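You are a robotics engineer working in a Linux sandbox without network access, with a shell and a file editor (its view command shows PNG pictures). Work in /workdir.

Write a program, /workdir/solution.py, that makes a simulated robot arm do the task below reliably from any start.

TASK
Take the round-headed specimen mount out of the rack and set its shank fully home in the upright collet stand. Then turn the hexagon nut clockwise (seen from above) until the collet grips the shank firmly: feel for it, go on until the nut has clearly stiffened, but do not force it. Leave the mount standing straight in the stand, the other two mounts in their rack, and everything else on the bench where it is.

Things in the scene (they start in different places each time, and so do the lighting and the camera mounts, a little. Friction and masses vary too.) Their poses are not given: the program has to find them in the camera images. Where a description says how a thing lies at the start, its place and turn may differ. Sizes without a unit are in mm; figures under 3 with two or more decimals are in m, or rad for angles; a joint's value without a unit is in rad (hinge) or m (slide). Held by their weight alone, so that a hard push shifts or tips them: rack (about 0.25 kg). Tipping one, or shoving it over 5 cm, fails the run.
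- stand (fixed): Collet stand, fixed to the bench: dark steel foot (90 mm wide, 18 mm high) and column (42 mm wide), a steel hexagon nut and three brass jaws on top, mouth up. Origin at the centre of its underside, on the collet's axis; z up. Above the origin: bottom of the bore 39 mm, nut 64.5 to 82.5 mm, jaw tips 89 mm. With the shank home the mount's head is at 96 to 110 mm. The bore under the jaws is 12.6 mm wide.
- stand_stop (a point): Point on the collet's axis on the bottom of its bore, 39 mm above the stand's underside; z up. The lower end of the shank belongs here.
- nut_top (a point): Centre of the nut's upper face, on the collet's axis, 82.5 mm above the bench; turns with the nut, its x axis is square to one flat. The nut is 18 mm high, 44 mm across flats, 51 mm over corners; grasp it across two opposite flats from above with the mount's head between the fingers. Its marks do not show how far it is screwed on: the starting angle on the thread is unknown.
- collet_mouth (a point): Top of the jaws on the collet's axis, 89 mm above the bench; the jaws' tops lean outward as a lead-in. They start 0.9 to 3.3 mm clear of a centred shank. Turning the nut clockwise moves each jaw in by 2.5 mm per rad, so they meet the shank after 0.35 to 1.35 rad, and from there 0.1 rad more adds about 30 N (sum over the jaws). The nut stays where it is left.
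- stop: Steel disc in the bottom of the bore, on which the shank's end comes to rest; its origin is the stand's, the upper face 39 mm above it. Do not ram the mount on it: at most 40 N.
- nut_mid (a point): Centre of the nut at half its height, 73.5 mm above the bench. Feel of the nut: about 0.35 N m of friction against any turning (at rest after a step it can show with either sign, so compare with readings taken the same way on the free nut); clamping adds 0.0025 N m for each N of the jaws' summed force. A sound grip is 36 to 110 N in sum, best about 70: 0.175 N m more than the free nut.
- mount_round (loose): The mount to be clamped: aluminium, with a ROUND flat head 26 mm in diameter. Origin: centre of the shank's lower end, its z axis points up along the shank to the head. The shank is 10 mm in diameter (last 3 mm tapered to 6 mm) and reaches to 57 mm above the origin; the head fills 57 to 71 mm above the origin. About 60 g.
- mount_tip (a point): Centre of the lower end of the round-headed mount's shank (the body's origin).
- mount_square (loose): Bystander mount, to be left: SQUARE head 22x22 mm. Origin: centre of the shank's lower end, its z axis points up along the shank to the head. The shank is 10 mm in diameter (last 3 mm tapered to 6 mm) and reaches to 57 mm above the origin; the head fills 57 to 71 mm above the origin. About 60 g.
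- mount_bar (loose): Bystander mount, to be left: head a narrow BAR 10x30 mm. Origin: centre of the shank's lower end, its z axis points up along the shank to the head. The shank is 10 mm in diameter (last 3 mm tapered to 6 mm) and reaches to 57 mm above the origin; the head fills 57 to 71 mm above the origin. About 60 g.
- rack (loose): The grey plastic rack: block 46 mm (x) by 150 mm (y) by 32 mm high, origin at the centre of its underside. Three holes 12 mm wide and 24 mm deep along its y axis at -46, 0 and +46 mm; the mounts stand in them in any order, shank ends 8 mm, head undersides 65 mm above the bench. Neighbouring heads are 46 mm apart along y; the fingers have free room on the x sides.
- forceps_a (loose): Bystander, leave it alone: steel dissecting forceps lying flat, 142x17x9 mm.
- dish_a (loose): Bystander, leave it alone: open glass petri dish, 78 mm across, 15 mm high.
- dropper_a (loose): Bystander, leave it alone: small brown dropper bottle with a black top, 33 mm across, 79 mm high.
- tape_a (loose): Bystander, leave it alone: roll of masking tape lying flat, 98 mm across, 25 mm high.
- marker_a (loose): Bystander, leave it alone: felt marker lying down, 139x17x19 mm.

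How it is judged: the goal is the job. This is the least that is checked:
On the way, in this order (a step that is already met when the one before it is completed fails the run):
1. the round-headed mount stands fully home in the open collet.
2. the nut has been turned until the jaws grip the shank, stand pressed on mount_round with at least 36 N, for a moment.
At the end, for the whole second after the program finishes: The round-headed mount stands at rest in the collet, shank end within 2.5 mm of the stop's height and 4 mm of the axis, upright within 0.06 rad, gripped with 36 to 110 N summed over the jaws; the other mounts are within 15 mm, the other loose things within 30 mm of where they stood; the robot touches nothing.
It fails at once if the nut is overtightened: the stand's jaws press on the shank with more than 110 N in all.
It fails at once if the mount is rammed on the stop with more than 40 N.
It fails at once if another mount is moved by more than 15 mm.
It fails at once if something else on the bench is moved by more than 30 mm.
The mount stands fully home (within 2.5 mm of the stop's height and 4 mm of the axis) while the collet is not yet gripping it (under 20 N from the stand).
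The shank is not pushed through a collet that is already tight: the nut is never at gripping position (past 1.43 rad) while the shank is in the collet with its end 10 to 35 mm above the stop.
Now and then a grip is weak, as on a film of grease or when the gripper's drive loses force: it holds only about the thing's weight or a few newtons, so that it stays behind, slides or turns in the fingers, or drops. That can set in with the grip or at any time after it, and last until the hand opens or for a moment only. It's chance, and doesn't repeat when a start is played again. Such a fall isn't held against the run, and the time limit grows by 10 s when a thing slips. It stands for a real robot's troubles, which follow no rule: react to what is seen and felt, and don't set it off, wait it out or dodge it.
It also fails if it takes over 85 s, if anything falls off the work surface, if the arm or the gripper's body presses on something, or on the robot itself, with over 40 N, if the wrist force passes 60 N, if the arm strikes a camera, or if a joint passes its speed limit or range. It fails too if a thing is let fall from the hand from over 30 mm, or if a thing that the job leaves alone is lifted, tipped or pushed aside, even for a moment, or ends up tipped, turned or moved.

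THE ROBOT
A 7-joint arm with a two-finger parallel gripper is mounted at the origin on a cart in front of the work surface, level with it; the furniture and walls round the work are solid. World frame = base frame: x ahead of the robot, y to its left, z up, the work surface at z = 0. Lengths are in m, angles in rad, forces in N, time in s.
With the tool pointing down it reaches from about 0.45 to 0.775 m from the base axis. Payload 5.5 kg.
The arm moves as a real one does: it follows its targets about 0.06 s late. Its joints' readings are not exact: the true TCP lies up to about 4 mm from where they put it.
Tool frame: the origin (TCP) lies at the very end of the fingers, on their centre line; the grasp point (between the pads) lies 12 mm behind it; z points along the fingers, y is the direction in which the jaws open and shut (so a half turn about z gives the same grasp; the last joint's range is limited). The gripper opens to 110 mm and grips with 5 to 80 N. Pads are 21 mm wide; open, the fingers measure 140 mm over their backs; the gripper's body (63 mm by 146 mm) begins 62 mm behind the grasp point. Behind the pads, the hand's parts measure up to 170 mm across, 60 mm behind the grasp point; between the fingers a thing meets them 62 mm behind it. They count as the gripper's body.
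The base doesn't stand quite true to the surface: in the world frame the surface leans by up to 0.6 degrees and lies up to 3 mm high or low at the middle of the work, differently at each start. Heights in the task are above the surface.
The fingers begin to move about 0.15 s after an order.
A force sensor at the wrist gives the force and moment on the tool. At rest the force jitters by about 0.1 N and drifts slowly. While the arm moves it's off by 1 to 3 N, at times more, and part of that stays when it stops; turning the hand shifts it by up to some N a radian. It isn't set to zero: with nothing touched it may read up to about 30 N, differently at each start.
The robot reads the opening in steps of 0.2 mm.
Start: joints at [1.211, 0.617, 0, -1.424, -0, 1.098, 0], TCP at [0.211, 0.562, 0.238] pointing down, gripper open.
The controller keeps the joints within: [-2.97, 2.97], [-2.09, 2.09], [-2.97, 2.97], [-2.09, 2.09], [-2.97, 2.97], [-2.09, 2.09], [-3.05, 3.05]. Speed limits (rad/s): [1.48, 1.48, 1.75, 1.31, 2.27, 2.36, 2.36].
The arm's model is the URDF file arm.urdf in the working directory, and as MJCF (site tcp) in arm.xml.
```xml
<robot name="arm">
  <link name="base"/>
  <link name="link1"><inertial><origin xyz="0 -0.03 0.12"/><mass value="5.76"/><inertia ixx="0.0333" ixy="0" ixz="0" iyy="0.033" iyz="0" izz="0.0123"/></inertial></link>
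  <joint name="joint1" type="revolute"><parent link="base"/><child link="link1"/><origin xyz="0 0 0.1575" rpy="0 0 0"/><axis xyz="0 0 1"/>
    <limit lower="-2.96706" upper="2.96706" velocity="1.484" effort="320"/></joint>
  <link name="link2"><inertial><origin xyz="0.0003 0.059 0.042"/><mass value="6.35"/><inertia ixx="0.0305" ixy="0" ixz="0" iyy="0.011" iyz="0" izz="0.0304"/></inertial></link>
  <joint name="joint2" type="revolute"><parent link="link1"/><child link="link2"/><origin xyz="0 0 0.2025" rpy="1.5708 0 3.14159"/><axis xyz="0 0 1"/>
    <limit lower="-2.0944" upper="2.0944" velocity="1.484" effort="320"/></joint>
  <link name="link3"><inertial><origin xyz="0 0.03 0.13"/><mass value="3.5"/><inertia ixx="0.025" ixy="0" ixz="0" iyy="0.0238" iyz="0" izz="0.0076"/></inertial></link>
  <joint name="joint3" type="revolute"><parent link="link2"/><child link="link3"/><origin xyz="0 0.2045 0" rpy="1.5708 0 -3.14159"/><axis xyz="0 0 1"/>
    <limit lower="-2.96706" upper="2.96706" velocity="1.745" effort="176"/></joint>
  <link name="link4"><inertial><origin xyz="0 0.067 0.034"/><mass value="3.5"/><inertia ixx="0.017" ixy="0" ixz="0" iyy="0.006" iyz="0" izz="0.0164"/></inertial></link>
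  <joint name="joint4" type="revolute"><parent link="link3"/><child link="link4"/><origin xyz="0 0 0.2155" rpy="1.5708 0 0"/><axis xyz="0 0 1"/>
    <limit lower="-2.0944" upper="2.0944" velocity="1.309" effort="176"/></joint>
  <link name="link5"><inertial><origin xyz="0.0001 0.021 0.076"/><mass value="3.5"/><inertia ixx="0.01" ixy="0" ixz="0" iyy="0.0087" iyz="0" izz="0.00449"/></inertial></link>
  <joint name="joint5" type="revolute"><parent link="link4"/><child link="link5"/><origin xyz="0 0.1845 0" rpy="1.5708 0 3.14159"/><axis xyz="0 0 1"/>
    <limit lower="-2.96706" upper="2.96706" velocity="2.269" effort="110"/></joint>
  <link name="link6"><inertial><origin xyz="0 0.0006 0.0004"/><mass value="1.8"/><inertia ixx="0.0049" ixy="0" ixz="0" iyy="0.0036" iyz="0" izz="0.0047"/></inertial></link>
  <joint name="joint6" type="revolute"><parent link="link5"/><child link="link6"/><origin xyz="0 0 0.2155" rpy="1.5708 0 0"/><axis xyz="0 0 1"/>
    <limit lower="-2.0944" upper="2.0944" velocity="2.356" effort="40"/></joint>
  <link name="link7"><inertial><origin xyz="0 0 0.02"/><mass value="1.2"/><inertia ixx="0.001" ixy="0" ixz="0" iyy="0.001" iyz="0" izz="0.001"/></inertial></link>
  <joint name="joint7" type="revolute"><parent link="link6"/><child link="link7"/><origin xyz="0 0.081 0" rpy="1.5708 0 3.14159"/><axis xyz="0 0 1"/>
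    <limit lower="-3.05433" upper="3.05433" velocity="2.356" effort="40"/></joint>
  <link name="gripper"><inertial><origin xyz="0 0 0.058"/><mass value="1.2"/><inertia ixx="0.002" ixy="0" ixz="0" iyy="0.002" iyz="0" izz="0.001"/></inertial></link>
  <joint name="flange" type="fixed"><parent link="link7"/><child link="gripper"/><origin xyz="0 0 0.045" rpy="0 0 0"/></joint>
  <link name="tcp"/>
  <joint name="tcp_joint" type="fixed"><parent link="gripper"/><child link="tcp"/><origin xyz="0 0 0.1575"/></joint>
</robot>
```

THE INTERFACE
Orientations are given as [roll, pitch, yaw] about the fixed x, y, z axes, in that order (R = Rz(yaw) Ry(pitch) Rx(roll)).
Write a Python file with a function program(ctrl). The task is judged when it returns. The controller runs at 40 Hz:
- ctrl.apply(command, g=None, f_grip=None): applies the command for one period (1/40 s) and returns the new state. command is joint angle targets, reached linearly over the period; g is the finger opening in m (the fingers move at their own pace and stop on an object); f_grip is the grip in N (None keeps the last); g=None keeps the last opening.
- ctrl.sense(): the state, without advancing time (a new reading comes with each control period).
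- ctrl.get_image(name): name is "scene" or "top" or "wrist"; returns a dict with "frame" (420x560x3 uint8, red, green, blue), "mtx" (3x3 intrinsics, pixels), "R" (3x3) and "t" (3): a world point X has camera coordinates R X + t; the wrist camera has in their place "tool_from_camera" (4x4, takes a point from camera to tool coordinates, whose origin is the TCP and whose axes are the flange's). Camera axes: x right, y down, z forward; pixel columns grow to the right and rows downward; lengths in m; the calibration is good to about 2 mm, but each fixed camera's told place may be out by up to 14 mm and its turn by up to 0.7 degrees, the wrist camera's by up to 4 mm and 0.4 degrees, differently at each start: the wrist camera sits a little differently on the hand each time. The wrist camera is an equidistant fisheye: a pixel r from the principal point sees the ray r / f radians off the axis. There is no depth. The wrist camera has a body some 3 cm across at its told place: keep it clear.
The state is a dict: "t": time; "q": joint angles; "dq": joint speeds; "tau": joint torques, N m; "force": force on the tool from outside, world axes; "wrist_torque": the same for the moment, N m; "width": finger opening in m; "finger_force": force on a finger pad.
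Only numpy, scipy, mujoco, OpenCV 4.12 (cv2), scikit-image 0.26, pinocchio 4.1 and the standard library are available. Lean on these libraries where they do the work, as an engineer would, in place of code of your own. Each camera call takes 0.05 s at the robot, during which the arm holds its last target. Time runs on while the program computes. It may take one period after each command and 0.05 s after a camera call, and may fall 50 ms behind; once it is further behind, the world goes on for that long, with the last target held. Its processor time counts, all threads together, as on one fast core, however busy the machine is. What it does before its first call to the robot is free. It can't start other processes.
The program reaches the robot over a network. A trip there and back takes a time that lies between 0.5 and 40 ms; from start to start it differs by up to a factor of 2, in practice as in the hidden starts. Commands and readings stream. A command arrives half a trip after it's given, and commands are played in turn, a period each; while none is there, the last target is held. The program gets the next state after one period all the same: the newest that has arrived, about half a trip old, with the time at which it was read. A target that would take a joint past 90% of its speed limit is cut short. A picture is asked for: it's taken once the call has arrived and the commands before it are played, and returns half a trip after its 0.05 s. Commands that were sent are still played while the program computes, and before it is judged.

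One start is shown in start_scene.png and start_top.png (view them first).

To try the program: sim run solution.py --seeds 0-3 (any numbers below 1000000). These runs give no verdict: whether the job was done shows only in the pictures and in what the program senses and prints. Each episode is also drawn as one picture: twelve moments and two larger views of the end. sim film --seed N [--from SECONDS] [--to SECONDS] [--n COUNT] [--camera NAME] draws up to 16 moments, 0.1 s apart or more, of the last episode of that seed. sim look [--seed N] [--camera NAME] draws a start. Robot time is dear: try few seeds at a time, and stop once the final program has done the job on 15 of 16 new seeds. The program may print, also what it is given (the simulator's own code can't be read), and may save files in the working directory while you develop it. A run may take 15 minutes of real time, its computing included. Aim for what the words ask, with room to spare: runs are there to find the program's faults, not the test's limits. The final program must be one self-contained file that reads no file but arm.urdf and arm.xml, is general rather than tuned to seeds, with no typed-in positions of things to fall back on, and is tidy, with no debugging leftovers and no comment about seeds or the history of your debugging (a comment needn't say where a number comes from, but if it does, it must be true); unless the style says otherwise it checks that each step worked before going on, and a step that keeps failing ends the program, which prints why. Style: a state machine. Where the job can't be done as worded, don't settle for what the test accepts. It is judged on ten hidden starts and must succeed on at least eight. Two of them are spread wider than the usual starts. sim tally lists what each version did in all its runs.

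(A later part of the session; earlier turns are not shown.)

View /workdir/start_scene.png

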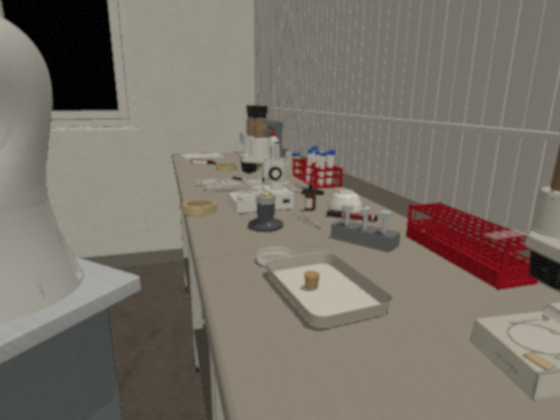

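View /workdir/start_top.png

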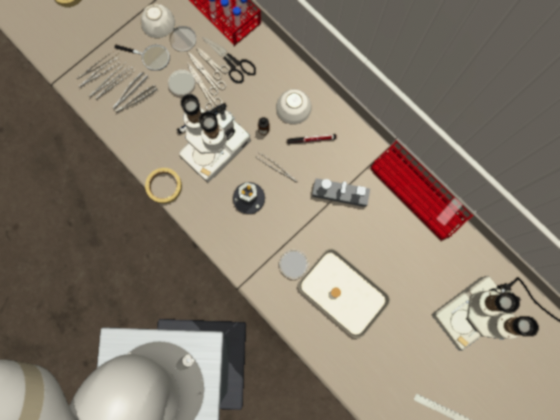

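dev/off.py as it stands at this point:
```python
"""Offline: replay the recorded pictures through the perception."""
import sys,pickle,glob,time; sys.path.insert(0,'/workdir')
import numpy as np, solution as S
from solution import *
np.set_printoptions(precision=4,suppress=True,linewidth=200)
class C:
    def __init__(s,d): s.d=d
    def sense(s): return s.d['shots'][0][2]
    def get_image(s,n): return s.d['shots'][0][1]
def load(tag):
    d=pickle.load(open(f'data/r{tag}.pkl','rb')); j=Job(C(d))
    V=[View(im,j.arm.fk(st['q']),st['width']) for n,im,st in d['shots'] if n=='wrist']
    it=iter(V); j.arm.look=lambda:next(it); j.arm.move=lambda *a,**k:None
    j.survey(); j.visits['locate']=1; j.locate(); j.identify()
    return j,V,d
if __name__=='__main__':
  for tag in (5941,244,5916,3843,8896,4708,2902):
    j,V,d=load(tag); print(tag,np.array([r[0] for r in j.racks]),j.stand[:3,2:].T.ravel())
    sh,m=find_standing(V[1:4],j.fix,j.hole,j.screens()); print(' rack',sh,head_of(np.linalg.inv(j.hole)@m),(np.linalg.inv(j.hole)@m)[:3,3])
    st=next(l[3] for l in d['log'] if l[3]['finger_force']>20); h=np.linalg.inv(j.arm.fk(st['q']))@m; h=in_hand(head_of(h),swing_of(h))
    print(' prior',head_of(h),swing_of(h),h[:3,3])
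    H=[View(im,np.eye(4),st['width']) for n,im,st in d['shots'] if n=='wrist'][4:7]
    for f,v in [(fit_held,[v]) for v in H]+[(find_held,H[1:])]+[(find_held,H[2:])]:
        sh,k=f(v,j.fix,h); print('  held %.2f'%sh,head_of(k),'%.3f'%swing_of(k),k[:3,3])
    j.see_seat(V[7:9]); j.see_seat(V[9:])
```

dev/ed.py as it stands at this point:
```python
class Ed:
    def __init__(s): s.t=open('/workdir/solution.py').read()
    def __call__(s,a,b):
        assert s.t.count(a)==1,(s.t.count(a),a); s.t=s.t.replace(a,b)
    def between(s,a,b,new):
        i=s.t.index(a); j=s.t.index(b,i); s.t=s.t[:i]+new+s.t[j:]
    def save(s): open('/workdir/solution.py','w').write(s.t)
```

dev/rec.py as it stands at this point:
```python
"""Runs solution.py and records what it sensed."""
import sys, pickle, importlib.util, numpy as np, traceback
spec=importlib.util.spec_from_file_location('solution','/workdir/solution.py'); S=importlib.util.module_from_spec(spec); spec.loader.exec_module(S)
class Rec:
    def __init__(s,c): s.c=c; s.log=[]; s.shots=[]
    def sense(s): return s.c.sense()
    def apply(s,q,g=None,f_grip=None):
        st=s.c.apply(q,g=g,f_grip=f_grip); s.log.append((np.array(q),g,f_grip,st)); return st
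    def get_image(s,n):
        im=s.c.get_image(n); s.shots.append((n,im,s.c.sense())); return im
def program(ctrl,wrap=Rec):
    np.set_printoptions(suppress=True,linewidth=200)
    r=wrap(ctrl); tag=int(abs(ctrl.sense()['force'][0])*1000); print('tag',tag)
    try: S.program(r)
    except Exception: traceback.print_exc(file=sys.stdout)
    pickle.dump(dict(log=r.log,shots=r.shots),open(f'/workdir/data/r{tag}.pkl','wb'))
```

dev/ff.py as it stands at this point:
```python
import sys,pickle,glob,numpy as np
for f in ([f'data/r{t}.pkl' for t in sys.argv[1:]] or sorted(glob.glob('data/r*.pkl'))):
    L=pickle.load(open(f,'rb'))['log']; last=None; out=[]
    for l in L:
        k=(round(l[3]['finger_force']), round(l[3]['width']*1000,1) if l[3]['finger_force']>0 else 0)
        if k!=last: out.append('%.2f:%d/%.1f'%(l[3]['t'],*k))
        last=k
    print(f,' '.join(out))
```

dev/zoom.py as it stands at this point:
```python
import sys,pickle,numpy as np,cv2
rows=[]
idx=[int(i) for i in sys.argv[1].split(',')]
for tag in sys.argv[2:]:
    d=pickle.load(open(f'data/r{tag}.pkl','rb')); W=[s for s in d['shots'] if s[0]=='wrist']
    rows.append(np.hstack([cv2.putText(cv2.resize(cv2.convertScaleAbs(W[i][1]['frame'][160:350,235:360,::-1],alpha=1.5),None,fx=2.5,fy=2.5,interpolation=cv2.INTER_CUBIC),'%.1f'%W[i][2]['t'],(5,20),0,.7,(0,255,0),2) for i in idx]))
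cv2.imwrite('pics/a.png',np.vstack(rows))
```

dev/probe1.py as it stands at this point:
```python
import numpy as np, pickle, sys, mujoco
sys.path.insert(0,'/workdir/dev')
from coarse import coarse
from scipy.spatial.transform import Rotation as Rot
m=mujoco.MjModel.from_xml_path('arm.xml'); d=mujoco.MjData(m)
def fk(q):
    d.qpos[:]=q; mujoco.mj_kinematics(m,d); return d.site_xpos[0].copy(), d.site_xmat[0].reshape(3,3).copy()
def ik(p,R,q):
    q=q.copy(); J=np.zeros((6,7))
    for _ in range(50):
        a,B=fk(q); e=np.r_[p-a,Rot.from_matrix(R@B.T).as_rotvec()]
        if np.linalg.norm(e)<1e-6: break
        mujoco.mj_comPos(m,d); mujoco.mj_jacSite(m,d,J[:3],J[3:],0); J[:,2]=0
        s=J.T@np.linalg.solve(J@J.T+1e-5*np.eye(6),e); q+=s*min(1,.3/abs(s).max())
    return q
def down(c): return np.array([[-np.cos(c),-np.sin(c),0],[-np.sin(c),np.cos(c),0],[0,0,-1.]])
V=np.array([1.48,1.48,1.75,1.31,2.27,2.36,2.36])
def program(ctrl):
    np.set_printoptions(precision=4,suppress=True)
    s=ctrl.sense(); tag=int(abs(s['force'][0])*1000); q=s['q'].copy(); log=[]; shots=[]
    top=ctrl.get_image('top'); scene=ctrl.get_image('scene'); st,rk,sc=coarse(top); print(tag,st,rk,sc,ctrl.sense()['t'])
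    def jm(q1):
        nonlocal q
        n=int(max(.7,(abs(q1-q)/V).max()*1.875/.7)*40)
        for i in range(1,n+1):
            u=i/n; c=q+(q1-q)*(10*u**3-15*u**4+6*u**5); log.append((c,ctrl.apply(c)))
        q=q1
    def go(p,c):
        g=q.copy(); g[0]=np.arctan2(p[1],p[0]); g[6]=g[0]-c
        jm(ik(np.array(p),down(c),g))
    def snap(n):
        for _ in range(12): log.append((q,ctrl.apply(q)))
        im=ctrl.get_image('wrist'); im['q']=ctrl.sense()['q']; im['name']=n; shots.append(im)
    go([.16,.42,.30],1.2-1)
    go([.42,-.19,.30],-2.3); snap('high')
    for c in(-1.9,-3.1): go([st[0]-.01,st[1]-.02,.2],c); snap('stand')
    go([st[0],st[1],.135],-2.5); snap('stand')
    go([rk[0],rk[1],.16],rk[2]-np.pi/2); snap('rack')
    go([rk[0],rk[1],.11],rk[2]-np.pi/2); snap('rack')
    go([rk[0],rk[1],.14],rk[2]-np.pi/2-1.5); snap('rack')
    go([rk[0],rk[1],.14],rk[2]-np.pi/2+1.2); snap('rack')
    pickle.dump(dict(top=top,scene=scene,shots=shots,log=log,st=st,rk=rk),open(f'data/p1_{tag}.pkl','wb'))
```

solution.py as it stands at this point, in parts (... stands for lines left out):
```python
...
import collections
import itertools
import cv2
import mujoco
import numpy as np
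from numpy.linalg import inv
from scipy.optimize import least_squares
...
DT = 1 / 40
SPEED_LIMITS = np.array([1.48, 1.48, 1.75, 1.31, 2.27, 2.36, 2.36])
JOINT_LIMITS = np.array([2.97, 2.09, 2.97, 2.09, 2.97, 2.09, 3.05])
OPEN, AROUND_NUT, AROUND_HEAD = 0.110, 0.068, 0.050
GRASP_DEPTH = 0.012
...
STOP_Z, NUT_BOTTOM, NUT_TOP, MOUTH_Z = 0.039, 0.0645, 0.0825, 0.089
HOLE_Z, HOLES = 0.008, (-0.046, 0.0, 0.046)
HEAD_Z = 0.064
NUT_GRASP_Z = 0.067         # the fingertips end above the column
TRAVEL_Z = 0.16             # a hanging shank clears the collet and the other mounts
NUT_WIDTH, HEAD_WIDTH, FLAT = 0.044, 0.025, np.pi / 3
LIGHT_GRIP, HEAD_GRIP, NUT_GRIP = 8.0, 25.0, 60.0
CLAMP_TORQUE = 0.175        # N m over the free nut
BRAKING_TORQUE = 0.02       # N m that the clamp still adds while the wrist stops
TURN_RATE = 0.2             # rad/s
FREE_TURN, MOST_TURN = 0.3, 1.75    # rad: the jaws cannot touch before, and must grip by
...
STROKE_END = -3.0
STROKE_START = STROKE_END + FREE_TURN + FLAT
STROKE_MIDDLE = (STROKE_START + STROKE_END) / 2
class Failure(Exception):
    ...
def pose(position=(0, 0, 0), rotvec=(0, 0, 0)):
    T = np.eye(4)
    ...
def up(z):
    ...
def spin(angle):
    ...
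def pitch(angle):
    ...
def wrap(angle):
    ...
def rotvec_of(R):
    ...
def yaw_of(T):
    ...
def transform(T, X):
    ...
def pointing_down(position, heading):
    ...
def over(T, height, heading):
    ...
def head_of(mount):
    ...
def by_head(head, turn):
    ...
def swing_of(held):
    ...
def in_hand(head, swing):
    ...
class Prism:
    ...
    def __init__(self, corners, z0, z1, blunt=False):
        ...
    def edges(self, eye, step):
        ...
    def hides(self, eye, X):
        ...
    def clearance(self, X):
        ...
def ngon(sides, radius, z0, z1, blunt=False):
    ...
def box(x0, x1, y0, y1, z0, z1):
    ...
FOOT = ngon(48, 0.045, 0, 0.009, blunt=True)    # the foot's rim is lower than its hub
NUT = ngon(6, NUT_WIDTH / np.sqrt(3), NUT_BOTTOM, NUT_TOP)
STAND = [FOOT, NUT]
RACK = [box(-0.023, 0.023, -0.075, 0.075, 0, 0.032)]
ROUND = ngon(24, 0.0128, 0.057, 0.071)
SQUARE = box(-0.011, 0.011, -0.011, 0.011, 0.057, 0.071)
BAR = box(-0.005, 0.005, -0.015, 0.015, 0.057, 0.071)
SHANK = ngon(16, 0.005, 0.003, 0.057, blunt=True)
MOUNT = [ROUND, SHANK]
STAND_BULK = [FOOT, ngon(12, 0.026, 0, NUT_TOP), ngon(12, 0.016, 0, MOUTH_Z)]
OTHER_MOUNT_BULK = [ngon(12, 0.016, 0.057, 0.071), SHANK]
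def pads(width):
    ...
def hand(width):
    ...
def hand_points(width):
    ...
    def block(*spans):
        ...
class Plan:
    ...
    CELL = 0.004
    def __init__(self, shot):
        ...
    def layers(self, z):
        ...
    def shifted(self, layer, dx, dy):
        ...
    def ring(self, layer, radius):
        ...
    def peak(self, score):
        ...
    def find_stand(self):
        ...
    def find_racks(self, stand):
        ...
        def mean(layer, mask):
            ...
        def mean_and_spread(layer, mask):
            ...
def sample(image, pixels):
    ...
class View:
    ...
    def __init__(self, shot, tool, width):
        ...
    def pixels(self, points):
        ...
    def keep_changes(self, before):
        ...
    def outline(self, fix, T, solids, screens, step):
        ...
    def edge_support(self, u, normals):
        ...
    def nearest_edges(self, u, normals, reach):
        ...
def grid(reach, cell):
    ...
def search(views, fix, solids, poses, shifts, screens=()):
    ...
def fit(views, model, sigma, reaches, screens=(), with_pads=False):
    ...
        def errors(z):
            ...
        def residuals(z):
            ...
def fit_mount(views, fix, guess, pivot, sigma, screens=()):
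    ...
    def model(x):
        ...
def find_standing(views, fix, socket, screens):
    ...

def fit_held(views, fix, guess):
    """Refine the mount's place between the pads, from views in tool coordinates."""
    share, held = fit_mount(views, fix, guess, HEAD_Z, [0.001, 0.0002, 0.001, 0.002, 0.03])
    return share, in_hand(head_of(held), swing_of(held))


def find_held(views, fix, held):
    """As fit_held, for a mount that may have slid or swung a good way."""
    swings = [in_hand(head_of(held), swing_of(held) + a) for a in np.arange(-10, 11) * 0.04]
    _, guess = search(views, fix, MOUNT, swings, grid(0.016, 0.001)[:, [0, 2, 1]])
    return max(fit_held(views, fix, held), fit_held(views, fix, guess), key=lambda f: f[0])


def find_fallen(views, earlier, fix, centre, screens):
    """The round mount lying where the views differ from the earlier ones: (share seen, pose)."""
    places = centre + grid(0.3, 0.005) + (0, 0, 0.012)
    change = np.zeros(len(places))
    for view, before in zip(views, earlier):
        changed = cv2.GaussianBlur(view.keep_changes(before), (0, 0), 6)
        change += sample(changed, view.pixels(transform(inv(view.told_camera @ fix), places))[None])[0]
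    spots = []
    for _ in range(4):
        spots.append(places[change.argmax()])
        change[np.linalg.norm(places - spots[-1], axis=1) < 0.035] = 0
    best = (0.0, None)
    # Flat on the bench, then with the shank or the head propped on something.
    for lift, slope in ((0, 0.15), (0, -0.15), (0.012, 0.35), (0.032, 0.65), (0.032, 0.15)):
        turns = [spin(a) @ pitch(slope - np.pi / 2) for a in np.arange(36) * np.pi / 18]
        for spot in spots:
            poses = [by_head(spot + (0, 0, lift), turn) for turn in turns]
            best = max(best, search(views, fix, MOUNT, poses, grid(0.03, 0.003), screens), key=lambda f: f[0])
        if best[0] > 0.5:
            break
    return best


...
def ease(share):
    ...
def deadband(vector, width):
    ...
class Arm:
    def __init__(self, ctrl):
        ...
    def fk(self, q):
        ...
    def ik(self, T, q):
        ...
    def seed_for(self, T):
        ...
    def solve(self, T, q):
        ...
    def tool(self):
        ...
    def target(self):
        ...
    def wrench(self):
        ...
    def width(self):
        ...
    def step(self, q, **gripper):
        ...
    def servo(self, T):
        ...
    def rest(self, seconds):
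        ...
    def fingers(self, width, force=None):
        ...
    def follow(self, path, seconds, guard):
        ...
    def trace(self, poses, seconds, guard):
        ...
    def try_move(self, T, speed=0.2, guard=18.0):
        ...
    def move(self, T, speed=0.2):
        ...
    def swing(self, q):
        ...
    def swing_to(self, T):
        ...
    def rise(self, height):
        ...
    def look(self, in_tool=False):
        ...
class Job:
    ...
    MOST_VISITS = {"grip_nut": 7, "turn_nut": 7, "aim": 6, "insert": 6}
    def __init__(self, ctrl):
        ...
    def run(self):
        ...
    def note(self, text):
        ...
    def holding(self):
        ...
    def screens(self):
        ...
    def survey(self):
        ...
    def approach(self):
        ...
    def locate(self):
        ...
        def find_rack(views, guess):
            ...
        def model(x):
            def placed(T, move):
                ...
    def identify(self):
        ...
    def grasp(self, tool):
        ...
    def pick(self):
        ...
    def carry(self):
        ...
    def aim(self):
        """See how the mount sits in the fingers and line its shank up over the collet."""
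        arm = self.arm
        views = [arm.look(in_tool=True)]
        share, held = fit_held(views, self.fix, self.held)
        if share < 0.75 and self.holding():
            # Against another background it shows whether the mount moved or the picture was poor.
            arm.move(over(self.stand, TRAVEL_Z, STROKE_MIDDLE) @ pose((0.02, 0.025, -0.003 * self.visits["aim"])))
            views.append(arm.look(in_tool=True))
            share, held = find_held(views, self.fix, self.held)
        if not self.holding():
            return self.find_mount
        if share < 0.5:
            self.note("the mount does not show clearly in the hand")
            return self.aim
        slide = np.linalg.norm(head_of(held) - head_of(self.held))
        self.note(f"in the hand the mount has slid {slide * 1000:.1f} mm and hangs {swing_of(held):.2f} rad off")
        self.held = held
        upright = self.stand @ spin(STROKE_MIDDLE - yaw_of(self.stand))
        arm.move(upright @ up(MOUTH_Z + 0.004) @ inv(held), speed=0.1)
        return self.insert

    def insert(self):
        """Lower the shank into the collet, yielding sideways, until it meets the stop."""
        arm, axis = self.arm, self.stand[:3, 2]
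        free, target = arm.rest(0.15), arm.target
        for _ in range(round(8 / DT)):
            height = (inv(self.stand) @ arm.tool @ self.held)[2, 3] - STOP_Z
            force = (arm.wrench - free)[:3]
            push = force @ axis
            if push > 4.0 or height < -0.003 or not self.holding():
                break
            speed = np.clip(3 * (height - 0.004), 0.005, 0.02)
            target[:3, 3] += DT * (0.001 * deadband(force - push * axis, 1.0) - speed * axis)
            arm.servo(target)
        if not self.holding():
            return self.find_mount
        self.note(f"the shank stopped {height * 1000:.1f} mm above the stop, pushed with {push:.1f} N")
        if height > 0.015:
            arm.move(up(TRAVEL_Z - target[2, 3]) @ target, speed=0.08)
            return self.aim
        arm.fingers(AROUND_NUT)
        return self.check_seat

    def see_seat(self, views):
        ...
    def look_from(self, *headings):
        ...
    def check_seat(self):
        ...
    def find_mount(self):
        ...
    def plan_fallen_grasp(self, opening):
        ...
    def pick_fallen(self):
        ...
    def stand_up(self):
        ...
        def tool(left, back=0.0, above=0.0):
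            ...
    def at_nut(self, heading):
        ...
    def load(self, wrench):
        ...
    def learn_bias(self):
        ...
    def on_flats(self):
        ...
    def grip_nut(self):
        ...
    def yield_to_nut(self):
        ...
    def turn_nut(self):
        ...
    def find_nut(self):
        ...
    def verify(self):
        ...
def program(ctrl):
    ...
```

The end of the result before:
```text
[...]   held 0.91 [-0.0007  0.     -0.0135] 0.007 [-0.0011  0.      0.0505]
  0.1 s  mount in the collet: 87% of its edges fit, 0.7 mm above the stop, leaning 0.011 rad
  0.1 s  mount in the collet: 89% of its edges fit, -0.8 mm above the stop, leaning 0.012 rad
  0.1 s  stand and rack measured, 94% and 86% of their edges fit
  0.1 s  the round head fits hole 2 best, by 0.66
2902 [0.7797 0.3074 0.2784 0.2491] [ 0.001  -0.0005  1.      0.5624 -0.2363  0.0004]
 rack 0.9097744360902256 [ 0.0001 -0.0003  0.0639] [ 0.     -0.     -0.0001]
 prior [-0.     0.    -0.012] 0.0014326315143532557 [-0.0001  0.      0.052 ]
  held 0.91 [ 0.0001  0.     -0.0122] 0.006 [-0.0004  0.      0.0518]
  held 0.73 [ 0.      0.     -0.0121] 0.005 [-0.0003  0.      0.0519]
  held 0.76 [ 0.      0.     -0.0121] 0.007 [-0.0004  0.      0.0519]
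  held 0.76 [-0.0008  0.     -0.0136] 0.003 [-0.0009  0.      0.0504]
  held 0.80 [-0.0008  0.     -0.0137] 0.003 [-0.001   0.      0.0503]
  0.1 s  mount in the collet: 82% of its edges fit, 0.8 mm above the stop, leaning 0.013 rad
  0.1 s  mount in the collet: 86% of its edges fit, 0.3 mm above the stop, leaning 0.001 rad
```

```bash
cd /workdir; cat > dev/t3.py <<'E'
import sys; sys.path.insert(0,'dev')
from off import *
import io,contextlib
D=[];ims=[]
for tag in (5941,244,5916,8896,4708,2902):
    with contextlib.redirect_stdout(io.StringIO()): j,V,d=load(tag)
    sh,m=find_standing(V[1:4],j.fix,j.hole,j.screens())
    st=next(l[3] for l in d['log'] if l[3]['finger_force']>20); h=np.linalg.inv(j.arm.fk(st['q']))@m; h=in_hand(head_of(h),swing_of(h))
    H=[View(im,np.eye(4),st['width']) for n,im,st in d['shots'] if n=='wrist'][4:7]; D.append((j,h,H))
for n,R in [(24,.0128),(24,.0125),(12,.013),(12,.01285),(12,.0127),(12,.0125)]:
    S.MOUNT[0]=ngon(n,R,.057,.071); out=[]
    for j,h,H in D:
        sh,k=fit_mount(H,j.fix,h,HEAD_Z,[.02,.002,.02,.02,.1]); sh,k=fit_mount(H,j.fix,k,HEAD_Z,[.02,.002,.02,.02,.1]); out.append([sh,*(head_of(k)*1000)[[0,2]]])
    print(n,R,np.array(out).T.round(2).tolist())
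S.MOUNT[0]=ngon(12,.01275,.057,.071)
for j,h,H in D[:4]:
    v=H[0]; sh,k=fit_held(H,j.fix,h); X,u,n=v.outline(j.fix,k,MOUNT,[v.hand],.0015)
    im=cv2.resize(cv2.convertScaleAbs(v.image[...,::-1],alpha=1.5),None,fx=6,fy=6,interpolation=cv2.INTER_CUBIC)
    for p in u: cv2.circle(im,tuple(np.round((p+.5)*6-.5).astype(int)),1,(0,255,0),-1)
    ims.append(im[220*6:345*6,260*6:340*6])
cv2.imwrite('pics/a.png',np.hstack(ims))
E
OMP_NUM_THREADS=1 OPENBLAS_NUM_THREADS=1 python dev/t3.py
```

View /workdir/pics/a.png

```text
24 0.0128 [[0.85, 0.88, 0.82, 0.85, 0.93, 0.81], [0.56, 1.82, 1.57, 0.85, -0.92, 0.18], [-11.35, -8.96, -9.5, -10.86, -13.99, -11.84]]
24 0.0125 [[0.85, 0.89, 0.83, 0.86, 0.95, 0.8], [-0.96, 0.82, -0.0, -1.03, -2.25, -1.37], [-13.58, -10.33, -11.89, -13.78, -15.95, -14.16]]
12 0.013 [[0.81, 0.89, 0.77, 0.82, 0.9, 0.77], [0.44, 1.29, 1.03, 1.15, -0.21, -0.94], [-11.47, -9.84, -10.42, -10.33, -12.61, -13.81]]
12 0.01285 [[0.79, 0.89, 0.79, 0.81, 0.89, 0.79], [0.48, 1.12, 2.04, 1.32, -0.46, 0.19], [-11.19, -9.9, -8.33, -9.79, -12.84, -11.46]]
12 0.0127 [[0.79, 0.89, 0.8, 0.81, 0.86, 0.78], [0.77, 0.38, 1.4, 0.53, -0.06, -0.13], [-10.46, -11.01, -9.26, -11.01, -11.82, -11.88]]
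12 0.0125 [[0.81, 0.87, 0.83, 0.82, 0.89, 0.8], [-0.67, -0.79, 0.54, -1.38, -1.44, -0.86], [-12.68, -12.85, -10.5, -14.16, -14.05, -12.85]]
```

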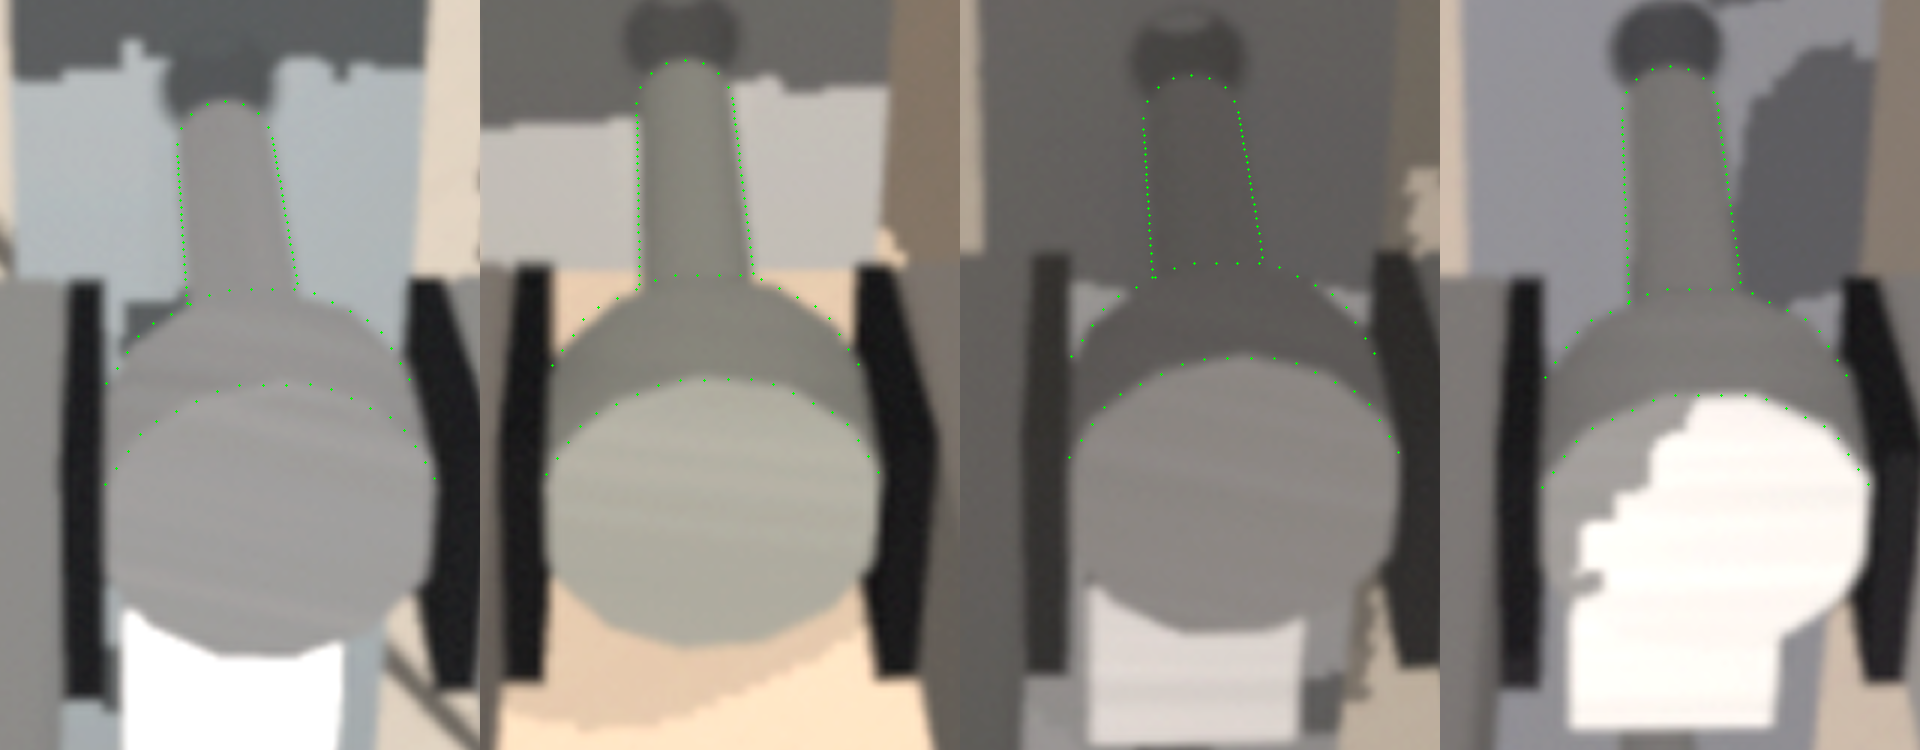

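```bash
cd /workdir; python - <<'E'
import sys; sys.path.insert(0,'dev')
from ed import Ed
r=Ed()
r('''def hand(width):
''','''def hand(width):
    """What blocks the wrist camera's view, in tool coordinates."""
''')
r('box(-0.034, 0.034, -0.09, 0.09, -0.1, -0.069)','box(-0.033, 0.033, -0.09, 0.09, -0.12, -0.087)')
r('box(-0.012, 0.012, y, y + 0.017, -0.08, 0.001)','box(-0.012, 0.012, y, y + 0.017, -0.09, 0.001)')
r.save()
E
export OMP_NUM_THREADS=1 OPENBLAS_NUM_THREADS=1; python dev/t3.py | head -3;  python dev/off.py | grep -v "measured\|hole"
```

```text
24 0.0128 [[0.86, 0.9, 0.83, 0.81, 0.94, 0.83], [0.71, 0.4, 1.33, 0.25, -0.33, 0.29], [-10.97, -11.62, -9.95, -12.01, -12.69, -11.64]]
24 0.0125 [[0.83, 0.88, 0.84, 0.83, 0.95, 0.8], [-0.77, -0.96, -0.16, -1.19, -1.62, -1.18], [-13.11, -13.62, -12.17, -14.12, -14.64, -13.79]]
12 0.013 [[0.79, 0.91, 0.8, 0.78, 0.91, 0.77], [0.64, 0.15, 0.88, 0.02, -0.11, -0.0], [-11.1, -11.98, -10.66, -12.39, -12.41, -12.07]]
5941 [0.8733 0.3471 0.3245 0.3224] [-0.0049 -0.0012  1.      0.4347 -0.2983  0.0028]
 rack 0.8707482993197279 [0.     0.     0.0641] [-0.      0.      0.0001]
 prior [-0.      0.     -0.0121] 0.01344799478927351 [-0.0009  0.      0.0519]
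  held 0.85 [ 0.0002  0.     -0.0117] 0.010 [-0.0005  0.      0.0523]
  held 0.62 [-0.0001  0.     -0.012 ] 0.029 [-0.0019  0.      0.052 ]
  held 0.89 [ 0.0002  0.     -0.0118] 0.010 [-0.0005  0.      0.0522]
  held 0.80 [ 0.0003  0.     -0.0116] 0.009 [-0.0003  0.      0.0524]
  held 0.89 [ 0.0002  0.     -0.0118] 0.010 [-0.0005  0.      0.0522]
  0.1 s  mount in the collet: 90% of its edges fit, 0.7 mm above the stop, leaning 0.008 rad
  0.1 s  mount in the collet: 89% of its edges fit, -0.5 mm above the stop, leaning 0.005 rad
244 [0.7052 0.4565 0.4011 0.3822] [-0.0043  0.0047  1.      0.4375 -0.1958  0.0001]
 rack 0.8395061728395061 [-0.0001  0.0007  0.0647] [-0.0001  0.0001  0.0007]
 prior [-0.0005  0.     -0.0127] 0.07732855477915614 [-0.0055  0.      0.0511]
  held 0.89 [-0.0001  0.     -0.0123] 0.068 [-0.0044  0.      0.0515]
  held 0.90 [ 0.      0.     -0.0122] 0.065 [-0.0041  0.      0.0516]
  held 0.82 [-0.0001  0.     -0.0124] 0.069 [-0.0046  0.      0.0514]
  held 0.87 [ 0.0001  0.     -0.0121] 0.067 [-0.0042  0.      0.0518]
  held 0.82 [-0.0001  0.     -0.0124] 0.069 [-0.0046  0.      0.0514]
  0.1 s  mount in the collet: 84% of its edges fit, 0.2 mm above the stop, leaning 0.120 rad
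  0.1 s  mount in the collet: 84% of its edges fit, -0.8 mm above the stop, leaning 0.008 rad
5916 [0.4737 0.333  0.2888 0.2799] [ 0.004   0.0037  1.      0.4254 -0.1581 -0.0008]
 rack 0.8175675675675675 [ 0.0002 -0.0005  0.0634] [ 0.0003 -0.     -0.0006]
 prior [ 0.0004  0.     -0.0112] 0.008154529907090992 [-0.0001  0.      0.0528]
  held 0.80 [ 0.0006  0.     -0.0111] 0.019 [-0.0006  0.      0.0529]
  held 0.78 [ 0.0007  0.     -0.0109] 0.018 [-0.0004  0.      0.0531]
  held 0.83 [ 0.0007  0.     -0.0108] 0.020 [-0.0005  0.      0.0532]
  held 0.83 [ 0.0009  0.     -0.0106] 0.020 [-0.0004  0.      0.0534]
  held 0.83 [ 0.0007  0.     -0.0108] 0.020 [-0.0005  0.      0.0532]
  0.1 s  mount in the collet: 80% of its edges fit, 0.6 mm above the stop, leaning 0.011 rad
  0.1 s  mount in the collet: 91% of its edges fit, 0.1 mm above the stop, leaning 0.006 rad
3843 [0.7775 0.35   0.3136 0.3008] [ 0.0016 -0.0021  1.      0.4691 -0.1878  0.0023]
 rack 0.8993288590604027 [ 0.0002 -0.0001  0.0639] [ 0.      0.     -0.0001]
 prior [-0.0003  0.     -0.0121] 0.016438048430620918 [-0.0013  0.      0.0519]
  held 0.92 [ 0.0001  0.     -0.0121] 0.022 [-0.0013  0.      0.0519]
  held 0.90 [ 0.0001  0.     -0.0121] 0.022 [-0.0013  0.      0.0519]
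  held 0.67 [ 0.      0.     -0.0121] 0.023 [-0.0014  0.      0.0518]
  held 0.79 [ 0.0001  0.     -0.0121] 0.023 [-0.0014  0.      0.0519]
  held 0.68 [ 0.0005  0.     -0.0114] 0.025 [-0.0011  0.      0.0525]
  0.1 s  mount in the collet: 84% of its edges fit, 0.2 mm above the stop, leaning 0.010 rad
  0.1 s  mount in the collet: 87% of its edges fit, -0.9 mm above the stop, leaning 0.011 rad
8896 [0.802  0.3621 0.3607 0.2884] [-0.0079  0.006   1.      0.5164 -0.1695 -0.002 ]
 rack 0.8367346938775511 [0.0002 0.     0.0638] [ 0.0001  0.     -0.0002]
 prior [-0.0005  0.     -0.0129] 0.07739438028505687 [-0.0055  0.      0.0509]
  held 0.84 [-0.0002  0.     -0.0129] 0.081 [-0.0054  0.      0.0509]
  held 0.76 [-0.0004  0.     -0.0129] 0.077 [-0.0053  0.      0.0509]
  held 0.82 [-0.0002  0.     -0.0128] 0.082 [-0.0055  0.      0.051 ]
  held 0.82 [ 0.001   0.     -0.0109] 0.086 [-0.0045  0.      0.0529]
  held 0.82 [-0.0002  0.     -0.0128] 0.082 [-0.0055  0.      0.051 ]
  0.1 s  mount in the collet: 91% of its edges fit, -0.5 mm above the stop, leaning 0.081 rad
  0.1 s  mount in the collet: 91% of its edges fit, -0.4 mm above the stop, leaning 0.004 rad
4708 [0.9201 0.3167 0.2647 0.2564] [-0.0099  0.0092  0.9999  0.4279 -0.1964  0.0003]
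 rack 0.8176100628930818 [-0.0001  0.0007  0.0651] [ 0.0001 -0.      0.0011]
 prior [-0.0009  0.     -0.0129] 0.017728430567902752 [-0.002  0.     0.051]
  held 0.94 [-0.0006  0.     -0.0131] 0.005 [-0.0009  0.      0.0509]
  held 0.94 [-0.0005  0.     -0.013 ] 0.006 [-0.0009  0.      0.051 ]
  held 0.91 [-0.0005  0.     -0.013 ] 0.006 [-0.001  0.     0.051]
  held 0.95 [ 0.0002  0.     -0.0119] 0.010 [-0.0004  0.      0.0521]
  held 0.91 [-0.0005  0.     -0.013 ] 0.006 [-0.001  0.     0.051]
  0.1 s  mount in the collet: 87% of its edges fit, 0.9 mm above the stop, leaning 0.012 rad
  0.1 s  mount in the collet: 89% of its edges fit, -0.8 mm above the stop, leaning 0.011 rad
2902 [0.7797 0.3074 0.2784 0.2491] [ 0.001  -0.0008  1.      0.5623 -0.2363  0.0007]
 rack 0.9097744360902256 [ 0.0001 -0.0003  0.064 ] [ 0.0001 -0.     -0.    ]
 prior [-0.0001  0.     -0.012 ] 0.0015554841246979815 [-0.0002  0.      0.052 ]
  held 0.89 [ 0.      0.     -0.0124] 0.007 [-0.0004  0.      0.0516]
  held 0.77 [ 0.0001  0.     -0.0119] 0.005 [-0.0002  0.      0.0521]
  held 0.80 [ 0.0001  0.     -0.0118] 0.007 [-0.0004  0.      0.0522]
  held 0.77 [ 0.0002  0.     -0.0117] 0.006 [-0.0002  0.      0.0523]
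  held 0.80 [ 0.0001  0.     -0.0118] 0.007 [-0.0004  0.      0.0522]
  0.1 s  mount in the collet: 82% of its edges fit, 0.5 mm above the stop, leaning 0.011 rad
  0.1 s  mount in the collet: 86% of its edges fit, 0.1 mm above the stop, leaning 0.002 rad
```

```bash
cd /workdir; sim run dev/rec.py --seeds 8,11,20,21
```

```text
seed 8: ran (41.93 s, 0.59 s of it while the program computed)
  peaks (forces smoothed over 0.04 s; joint_speed as a share of its limit): {'wrist_N': 11.06, 'joint_speed': 0.74}
  printed:
    tag 244
      8.1 s  stand and rack measured, 97% and 89% of their edges fit
      8.1 s  the round head fits hole 3 best, by 0.75
     14.1 s  in the hand the mount has slid 0.6 mm and hangs 0.00 rad off
     18.3 s  the shank stopped 0.2 mm above the stop, pushed with 6.8 N
     22.0 s  mount in the collet: 86% of its edges fit, 0.1 mm above the stop, leaning 0.003 rad
     32.3 s  nut turned 0.97 rad, 0.006 N m stiffer than its free 0.356 N m
     37.4 s  nut turned 1.41 rad, 0.161 N m stiffer than its free 0.356 N m
     40.2 s  mount in the collet: 89% of its edges fit, -0.1 mm above the stop, leaning 0.004 rad
     40.6 s  done: the mount stands clamped in the collet
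seed 11: ran (39.06 s, 1.33 s of it while the program computed)
  peaks (forces smoothed over 0.04 s; joint_speed as a share of its limit): {'wrist_N': 4.77, 'joint_speed': 0.75}
  printed:
    tag 8896
      7.5 s  stand and rack measured, 91% and 86% of their edges fit
      7.5 s  the round head fits hole 1 best, by 0.65
     14.2 s  in the hand the mount has slid 6.4 mm and hangs 0.02 rad off
     19.7 s  the shank stopped -3.1 mm above the stop, pushed with 0.1 N
     23.4 s  mount in the collet: 61% of its edges fit, 0.1 mm above the stop, leaning 0.019 rad
     33.8 s  nut turned 1.02 rad, 0.157 N m stiffer than its free 0.351 N m
     37.3 s  mount in the collet: 87% of its edges fit, -0.3 mm above the stop, leaning 0.007 rad
     37.8 s  done: the mount stands clamped in the collet
seed 20: ran (41.09 s, 0.98 s of it while the program computed)
  peaks (forces smoothed over 0.04 s; joint_speed as a share of its limit): {'wrist_N': 10.77, 'joint_speed': 0.74}
  printed:
    tag 12672
      8.1 s  stand and rack measured, 90% and 88% of their edges fit
      8.1 s  the round head fits hole 1 best, by 0.64
     15.2 s  in the hand the mount has slid 0.7 mm and hangs 0.01 rad off
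     19.9 s  the shank stopped 0.1 mm above the stop, pushed with 7.1 N
     23.5 s  mount in the collet: 85% of its edges fit, 0.1 mm above the stop, leaning 0.006 rad
     33.2 s  nut turned 0.82 rad, 0.053 N m stiffer than its free 0.352 N m
     36.8 s  nut turned 0.96 rad, 0.161 N m stiffer than its free 0.352 N m
     39.3 s  mount in the collet: 81% of its edges fit, 0.0 mm above the stop, leaning 0.004 rad
     39.8 s  done: the mount stands clamped in the collet
seed 21: ran (36.49 s, 0.94 s of it while the program computed)
  peaks (forces smoothed over 0.04 s; joint_speed as a share of its limit): {'wrist_N': 8.51, 'joint_speed': 0.75}
  printed:
    tag 7355
      7.6 s  stand and rack measured, 88% and 80% of their edges fit
      7.6 s  the round head fits hole 1 best, by 0.57
     13.6 s  in the hand the mount has slid 0.2 mm and hangs 0.01 rad off
     18.0 s  the shank stopped -0.4 mm above the stop, pushed with 5.3 N
     21.6 s  mount in the collet: 86% of its edges fit, -0.8 mm above the stop, leaning 0.004 rad
     31.5 s  nut turned 0.92 rad, 0.155 N m stiffer than its free 0.351 N m
     34.7 s  mount in the collet: 82% of its edges fit, -0.5 mm above the stop, leaning 0.009 rad
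     35.2 s  done: the mount stands clamped in the collet
seed 8 drawn, picture: /workdir/pics/film_15_8.png
seed 11 drawn, picture: /workdir/pics/film_15_11.png
seed 20 drawn, picture: /workdir/pics/film_15_20.png
seed 21 drawn, picture: /workdir/pics/film_15_21.png
4 run
```

```bash
cd /workdir; python dev/ff.py 8896 12672; python dev/zoom.py 3,4,5,6,7,-1 8896 12672
```

View /workdir/pics/a.png

```text
data/r8896.pkl 0.49:0/0.0 10.62:8/24.6 10.75:25/24.4 19.92:0/0.0 27.68:8/44.0 27.80:60/43.8 33.48:0/0.0
data/r12672.pkl 0.33:0/0.0 11.09:8/24.6 11.22:25/24.4 20.11:0/0.0 28.08:8/44.0 28.21:60/43.8 32.88:0/0.0 35.03:8/44.0 35.16:60/43.8 36.48:0/0.0
```

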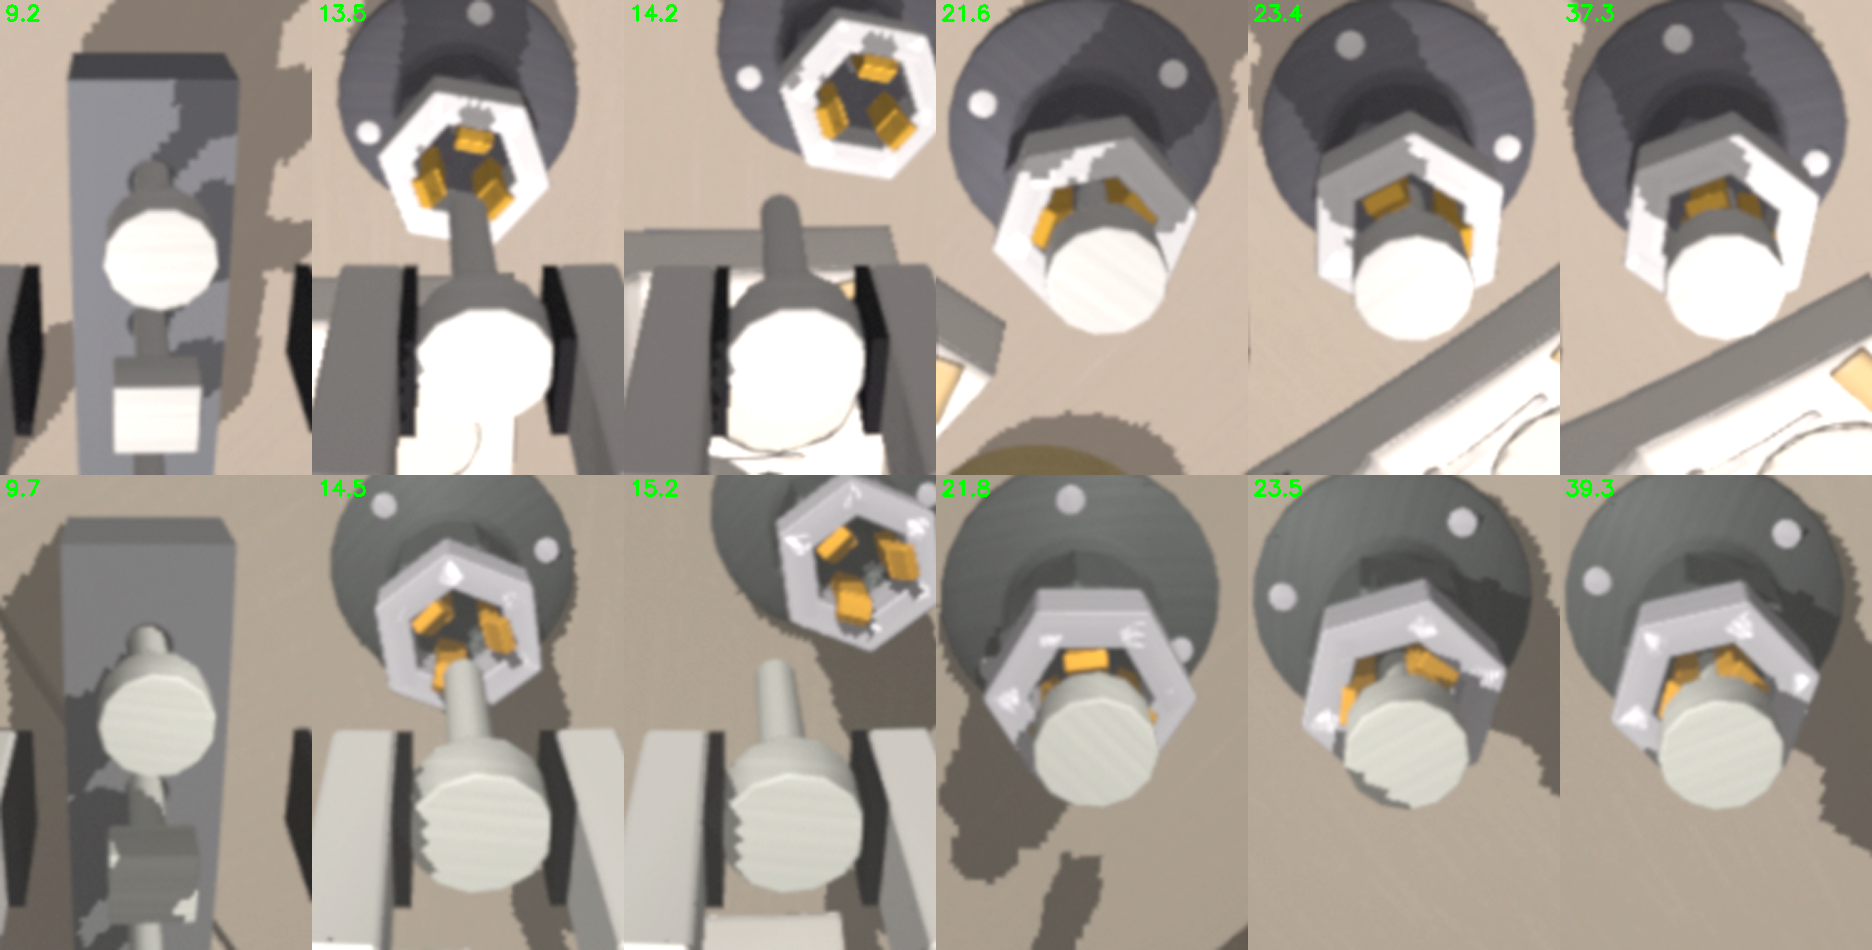

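```bash
cd /workdir; python - <<'E'
import sys; sys.path.insert(0,'dev')
from ed import Ed
r=Ed()
r.between('def find_held','def find_fallen','''def find_held(views, fix, held):
    """As fit_held, for a mount that may have slid or swung a good way.

    Depth shows poorly, so a slide along the fingers must fit clearly better than no move at all,
    and a slide across them better again.
    """
    swings = [in_hand(head_of(held), swing_of(held) + a) for a in np.arange(-10, 11) * 0.04]
    slides = grid(0.016, 0.001)[:, [0, 2, 1]]
    best = fit_held(views, fix, held)
    for across in (0.0, 0.008):
        _, guess = search(views, fix, MOUNT, swings, slides[abs(slides[:, 0]) <= across])
        found = fit_held(views, fix, guess)
        if found[0] > best[0] + 0.08:
            best = found
    return best


''')
r('''@ pose((0.02, 0.025, -0.003 * self.visits["aim"])))''','''@ pose((-0.015 * self.visits["aim"], 0.02, 0)))''')
r('height < -0.003 or','height < -0.008 or')
r.save()
E
cat > dev/drop.py <<'E'
"""Test harness: lets go of the mount once, a set time after it was gripped."""
import sys; sys.path.insert(0,'/workdir/dev')
import rec, json
class Drop(rec.Rec):
    def __init__(s,c):
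        super().__init__(c); s.t0=None; s.stage=0
        s.delay=json.load(open('/workdir/dev/delays.json'))[str(int(abs(c.sense()['force'][0])*1000))]
    def apply(s,q,g=None,f_grip=None):
        t=s.c.sense()['t']
        if s.t0 is None and f_grip==25.0: s.t0=t
        if s.t0 and s.stage==0 and t>s.t0+s.delay: g=0.029; s.stage=1; print('INJECTED DROP',t)
        elif s.stage==1 and t>s.t0+s.delay+.3: g=0.0; s.stage=2
        return super().apply(q,g,f_grip)
def program(ctrl): rec.program(ctrl,Drop)
E
echo '{"244":1.9,"5941":2.0,"5916":0.85,"2902":1.3}' > dev/delays.json; sim run dev/drop.py --seeds 0,8,9,13
```

```text
seed 0: ran (65.55 s, 2.61 s of it while the program computed)
  peaks (forces smoothed over 0.04 s; joint_speed as a share of its limit): {'wrist_N': 7.99, 'joint_speed': 0.74}
  printed:
    tag 5941
      7.8 s  stand and rack measured, 91% and 85% of their edges fit
      7.8 s  the round head fits hole 1 best, by 0.80
    INJECTED DROP 12.9583
     13.9 s  looking for the mount
     18.8 s  the mount lies at [ 0.416 -0.375  0.015] 0.64
     22.9 s  fallen mount measured, 64% of its edges fit [[-0.8874, -0.4458, 0.1169], [0.4719, -0.3456, 0.009]]
     38.3 s  in the hand the mount has slid 0.9 mm and hangs 0.05 rad off
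     42.4 s  the shank stopped 1.1 mm above the stop, pushed with 4.4 N
     45.9 s  mount in the collet: 88% of its edges fit, 1.1 mm above the stop, leaning 0.009 rad
     57.1 s  nut turned 1.18 rad, -0.000 N m stiffer than its free 0.350 N m
     61.2 s  nut turned 1.42 rad, 0.160 N m stiffer than its free 0.350 N m
     63.8 s  mount in the collet: 94% of its edges fit, 0.6 mm above the stop, leaning 0.002 rad
     64.2 s  done: the mount stands clamped in the collet
seed 8: ran (55.78 s, 7.25 s of it while the program computed)
  peaks (forces smoothed over 0.04 s; joint_speed as a share of its limit): {'wrist_N': 4.8, 'joint_speed': 0.75}
  printed:
    tag 244
      8.1 s  stand and rack measured, 96% and 89% of their edges fit
      8.1 s  the round head fits hole 3 best, by 0.75
    INJECTED DROP 13.25
     14.3 s  looking for the mount
     19.9 s  the mount lies at [ 0.557 -0.391  0.013] 0.70
     24.1 s  fallen mount measured, 42% of its edges fit [[-0.5261, -0.8221, 0.2176], [0.5944, -0.3398, -0.0039]]
     24.1 s  looking for the mount
     29.3 s  the mount lies at [ 0.557 -0.391  0.013] 0.70
     34.1 s  fallen mount measured, 42% of its edges fit [[-0.5265, -0.8229, 0.2135], [0.5944, -0.3399, -0.0037]]
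     34.1 s  looking for the mount
     39.4 s  the mount lies at [ 0.557 -0.391  0.013] 0.70
     44.4 s  fallen mount measured, 42% of its edges fit [[-0.5277, -0.8226, 0.212], [0.5944, -0.3399, -0.0036]]
     44.4 s  looking for the mount
     49.8 s  the mount lies at [ 0.557 -0.391  0.013] 0.71
     54.2 s  fallen mount measured, 40% of its edges fit [[-0.5244, -0.8505, 0.0394], [0.5932, -0.34, 0.0046]]
     54.2 s  stopped: the step 'find_mount' keeps failing
seed 9: ran (60.41 s, 0.95 s of it while the program computed)
  peaks (forces smoothed over 0.04 s; joint_speed as a share of its limit): {'wrist_N': 9.03, 'joint_speed': 0.74}
  printed:
    tag 5916
      7.3 s  stand and rack measured, 90% and 81% of their edges fit
      7.3 s  the round head fits hole 1 best, by 0.68
    INJECTED DROP 11.3667
     12.0 s  looking for the mount
     16.6 s  the mount stands in the rack
     23.0 s  looking for the mount
     27.6 s  the mount stands in the rack
     35.5 s  in the hand the mount has slid 0.8 mm and hangs -0.00 rad off
     39.8 s  the shank stopped 0.2 mm above the stop, pushed with 4.2 N
     43.4 s  mount in the collet: 87% of its edges fit, 0.1 mm above the stop, leaning 0.014 rad
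     52.4 s  nut turned 0.65 rad, 0.044 N m stiffer than its free 0.357 N m
     56.1 s  nut turned 0.81 rad, 0.157 N m stiffer than its free 0.357 N m
     58.6 s  mount in the collet: 90% of its edges fit, 0.0 mm above the stop, leaning 0.007 rad
     59.1 s  done: the mount stands clamped in the collet
seed 13: ran (51.04 s, 1.07 s of it while the program computed)
  peaks (forces smoothed over 0.04 s; joint_speed as a share of its limit): {'wrist_N': 7.72, 'joint_speed': 0.74}
  printed:
    tag 2902
      7.8 s  stand and rack measured, 96% and 88% of their edges fit
      7.8 s  the round head fits hole 2 best, by 0.59
    INJECTED DROP 12.15
     13.4 s  looking for the mount
     18.0 s  the mount stands in the rack
     25.6 s  in the hand the mount has slid 0.4 mm and hangs -0.07 rad off
     30.4 s  the shank stopped 0.0 mm above the stop, pushed with 4.3 N
     34.1 s  mount in the collet: 82% of its edges fit, 0.3 mm above the stop, leaning 0.006 rad
     43.3 s  nut turned 0.68 rad, 0.057 N m stiffer than its free 0.351 N m
     46.8 s  nut turned 0.80 rad, 0.159 N m stiffer than its free 0.351 N m
     49.3 s  mount in the collet: 76% of its edges fit, 0.2 mm above the stop, leaning 0.002 rad
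     49.7 s  done: the mount stands clamped in the collet
seed 0 drawn, picture: /workdir/pics/film_19_0.png
seed 8 drawn, picture: /workdir/pics/film_19_8.png
seed 9 drawn, picture: /workdir/pics/film_19_9.png
seed 13 drawn, picture: /workdir/pics/film_19_13.png
4 run
```

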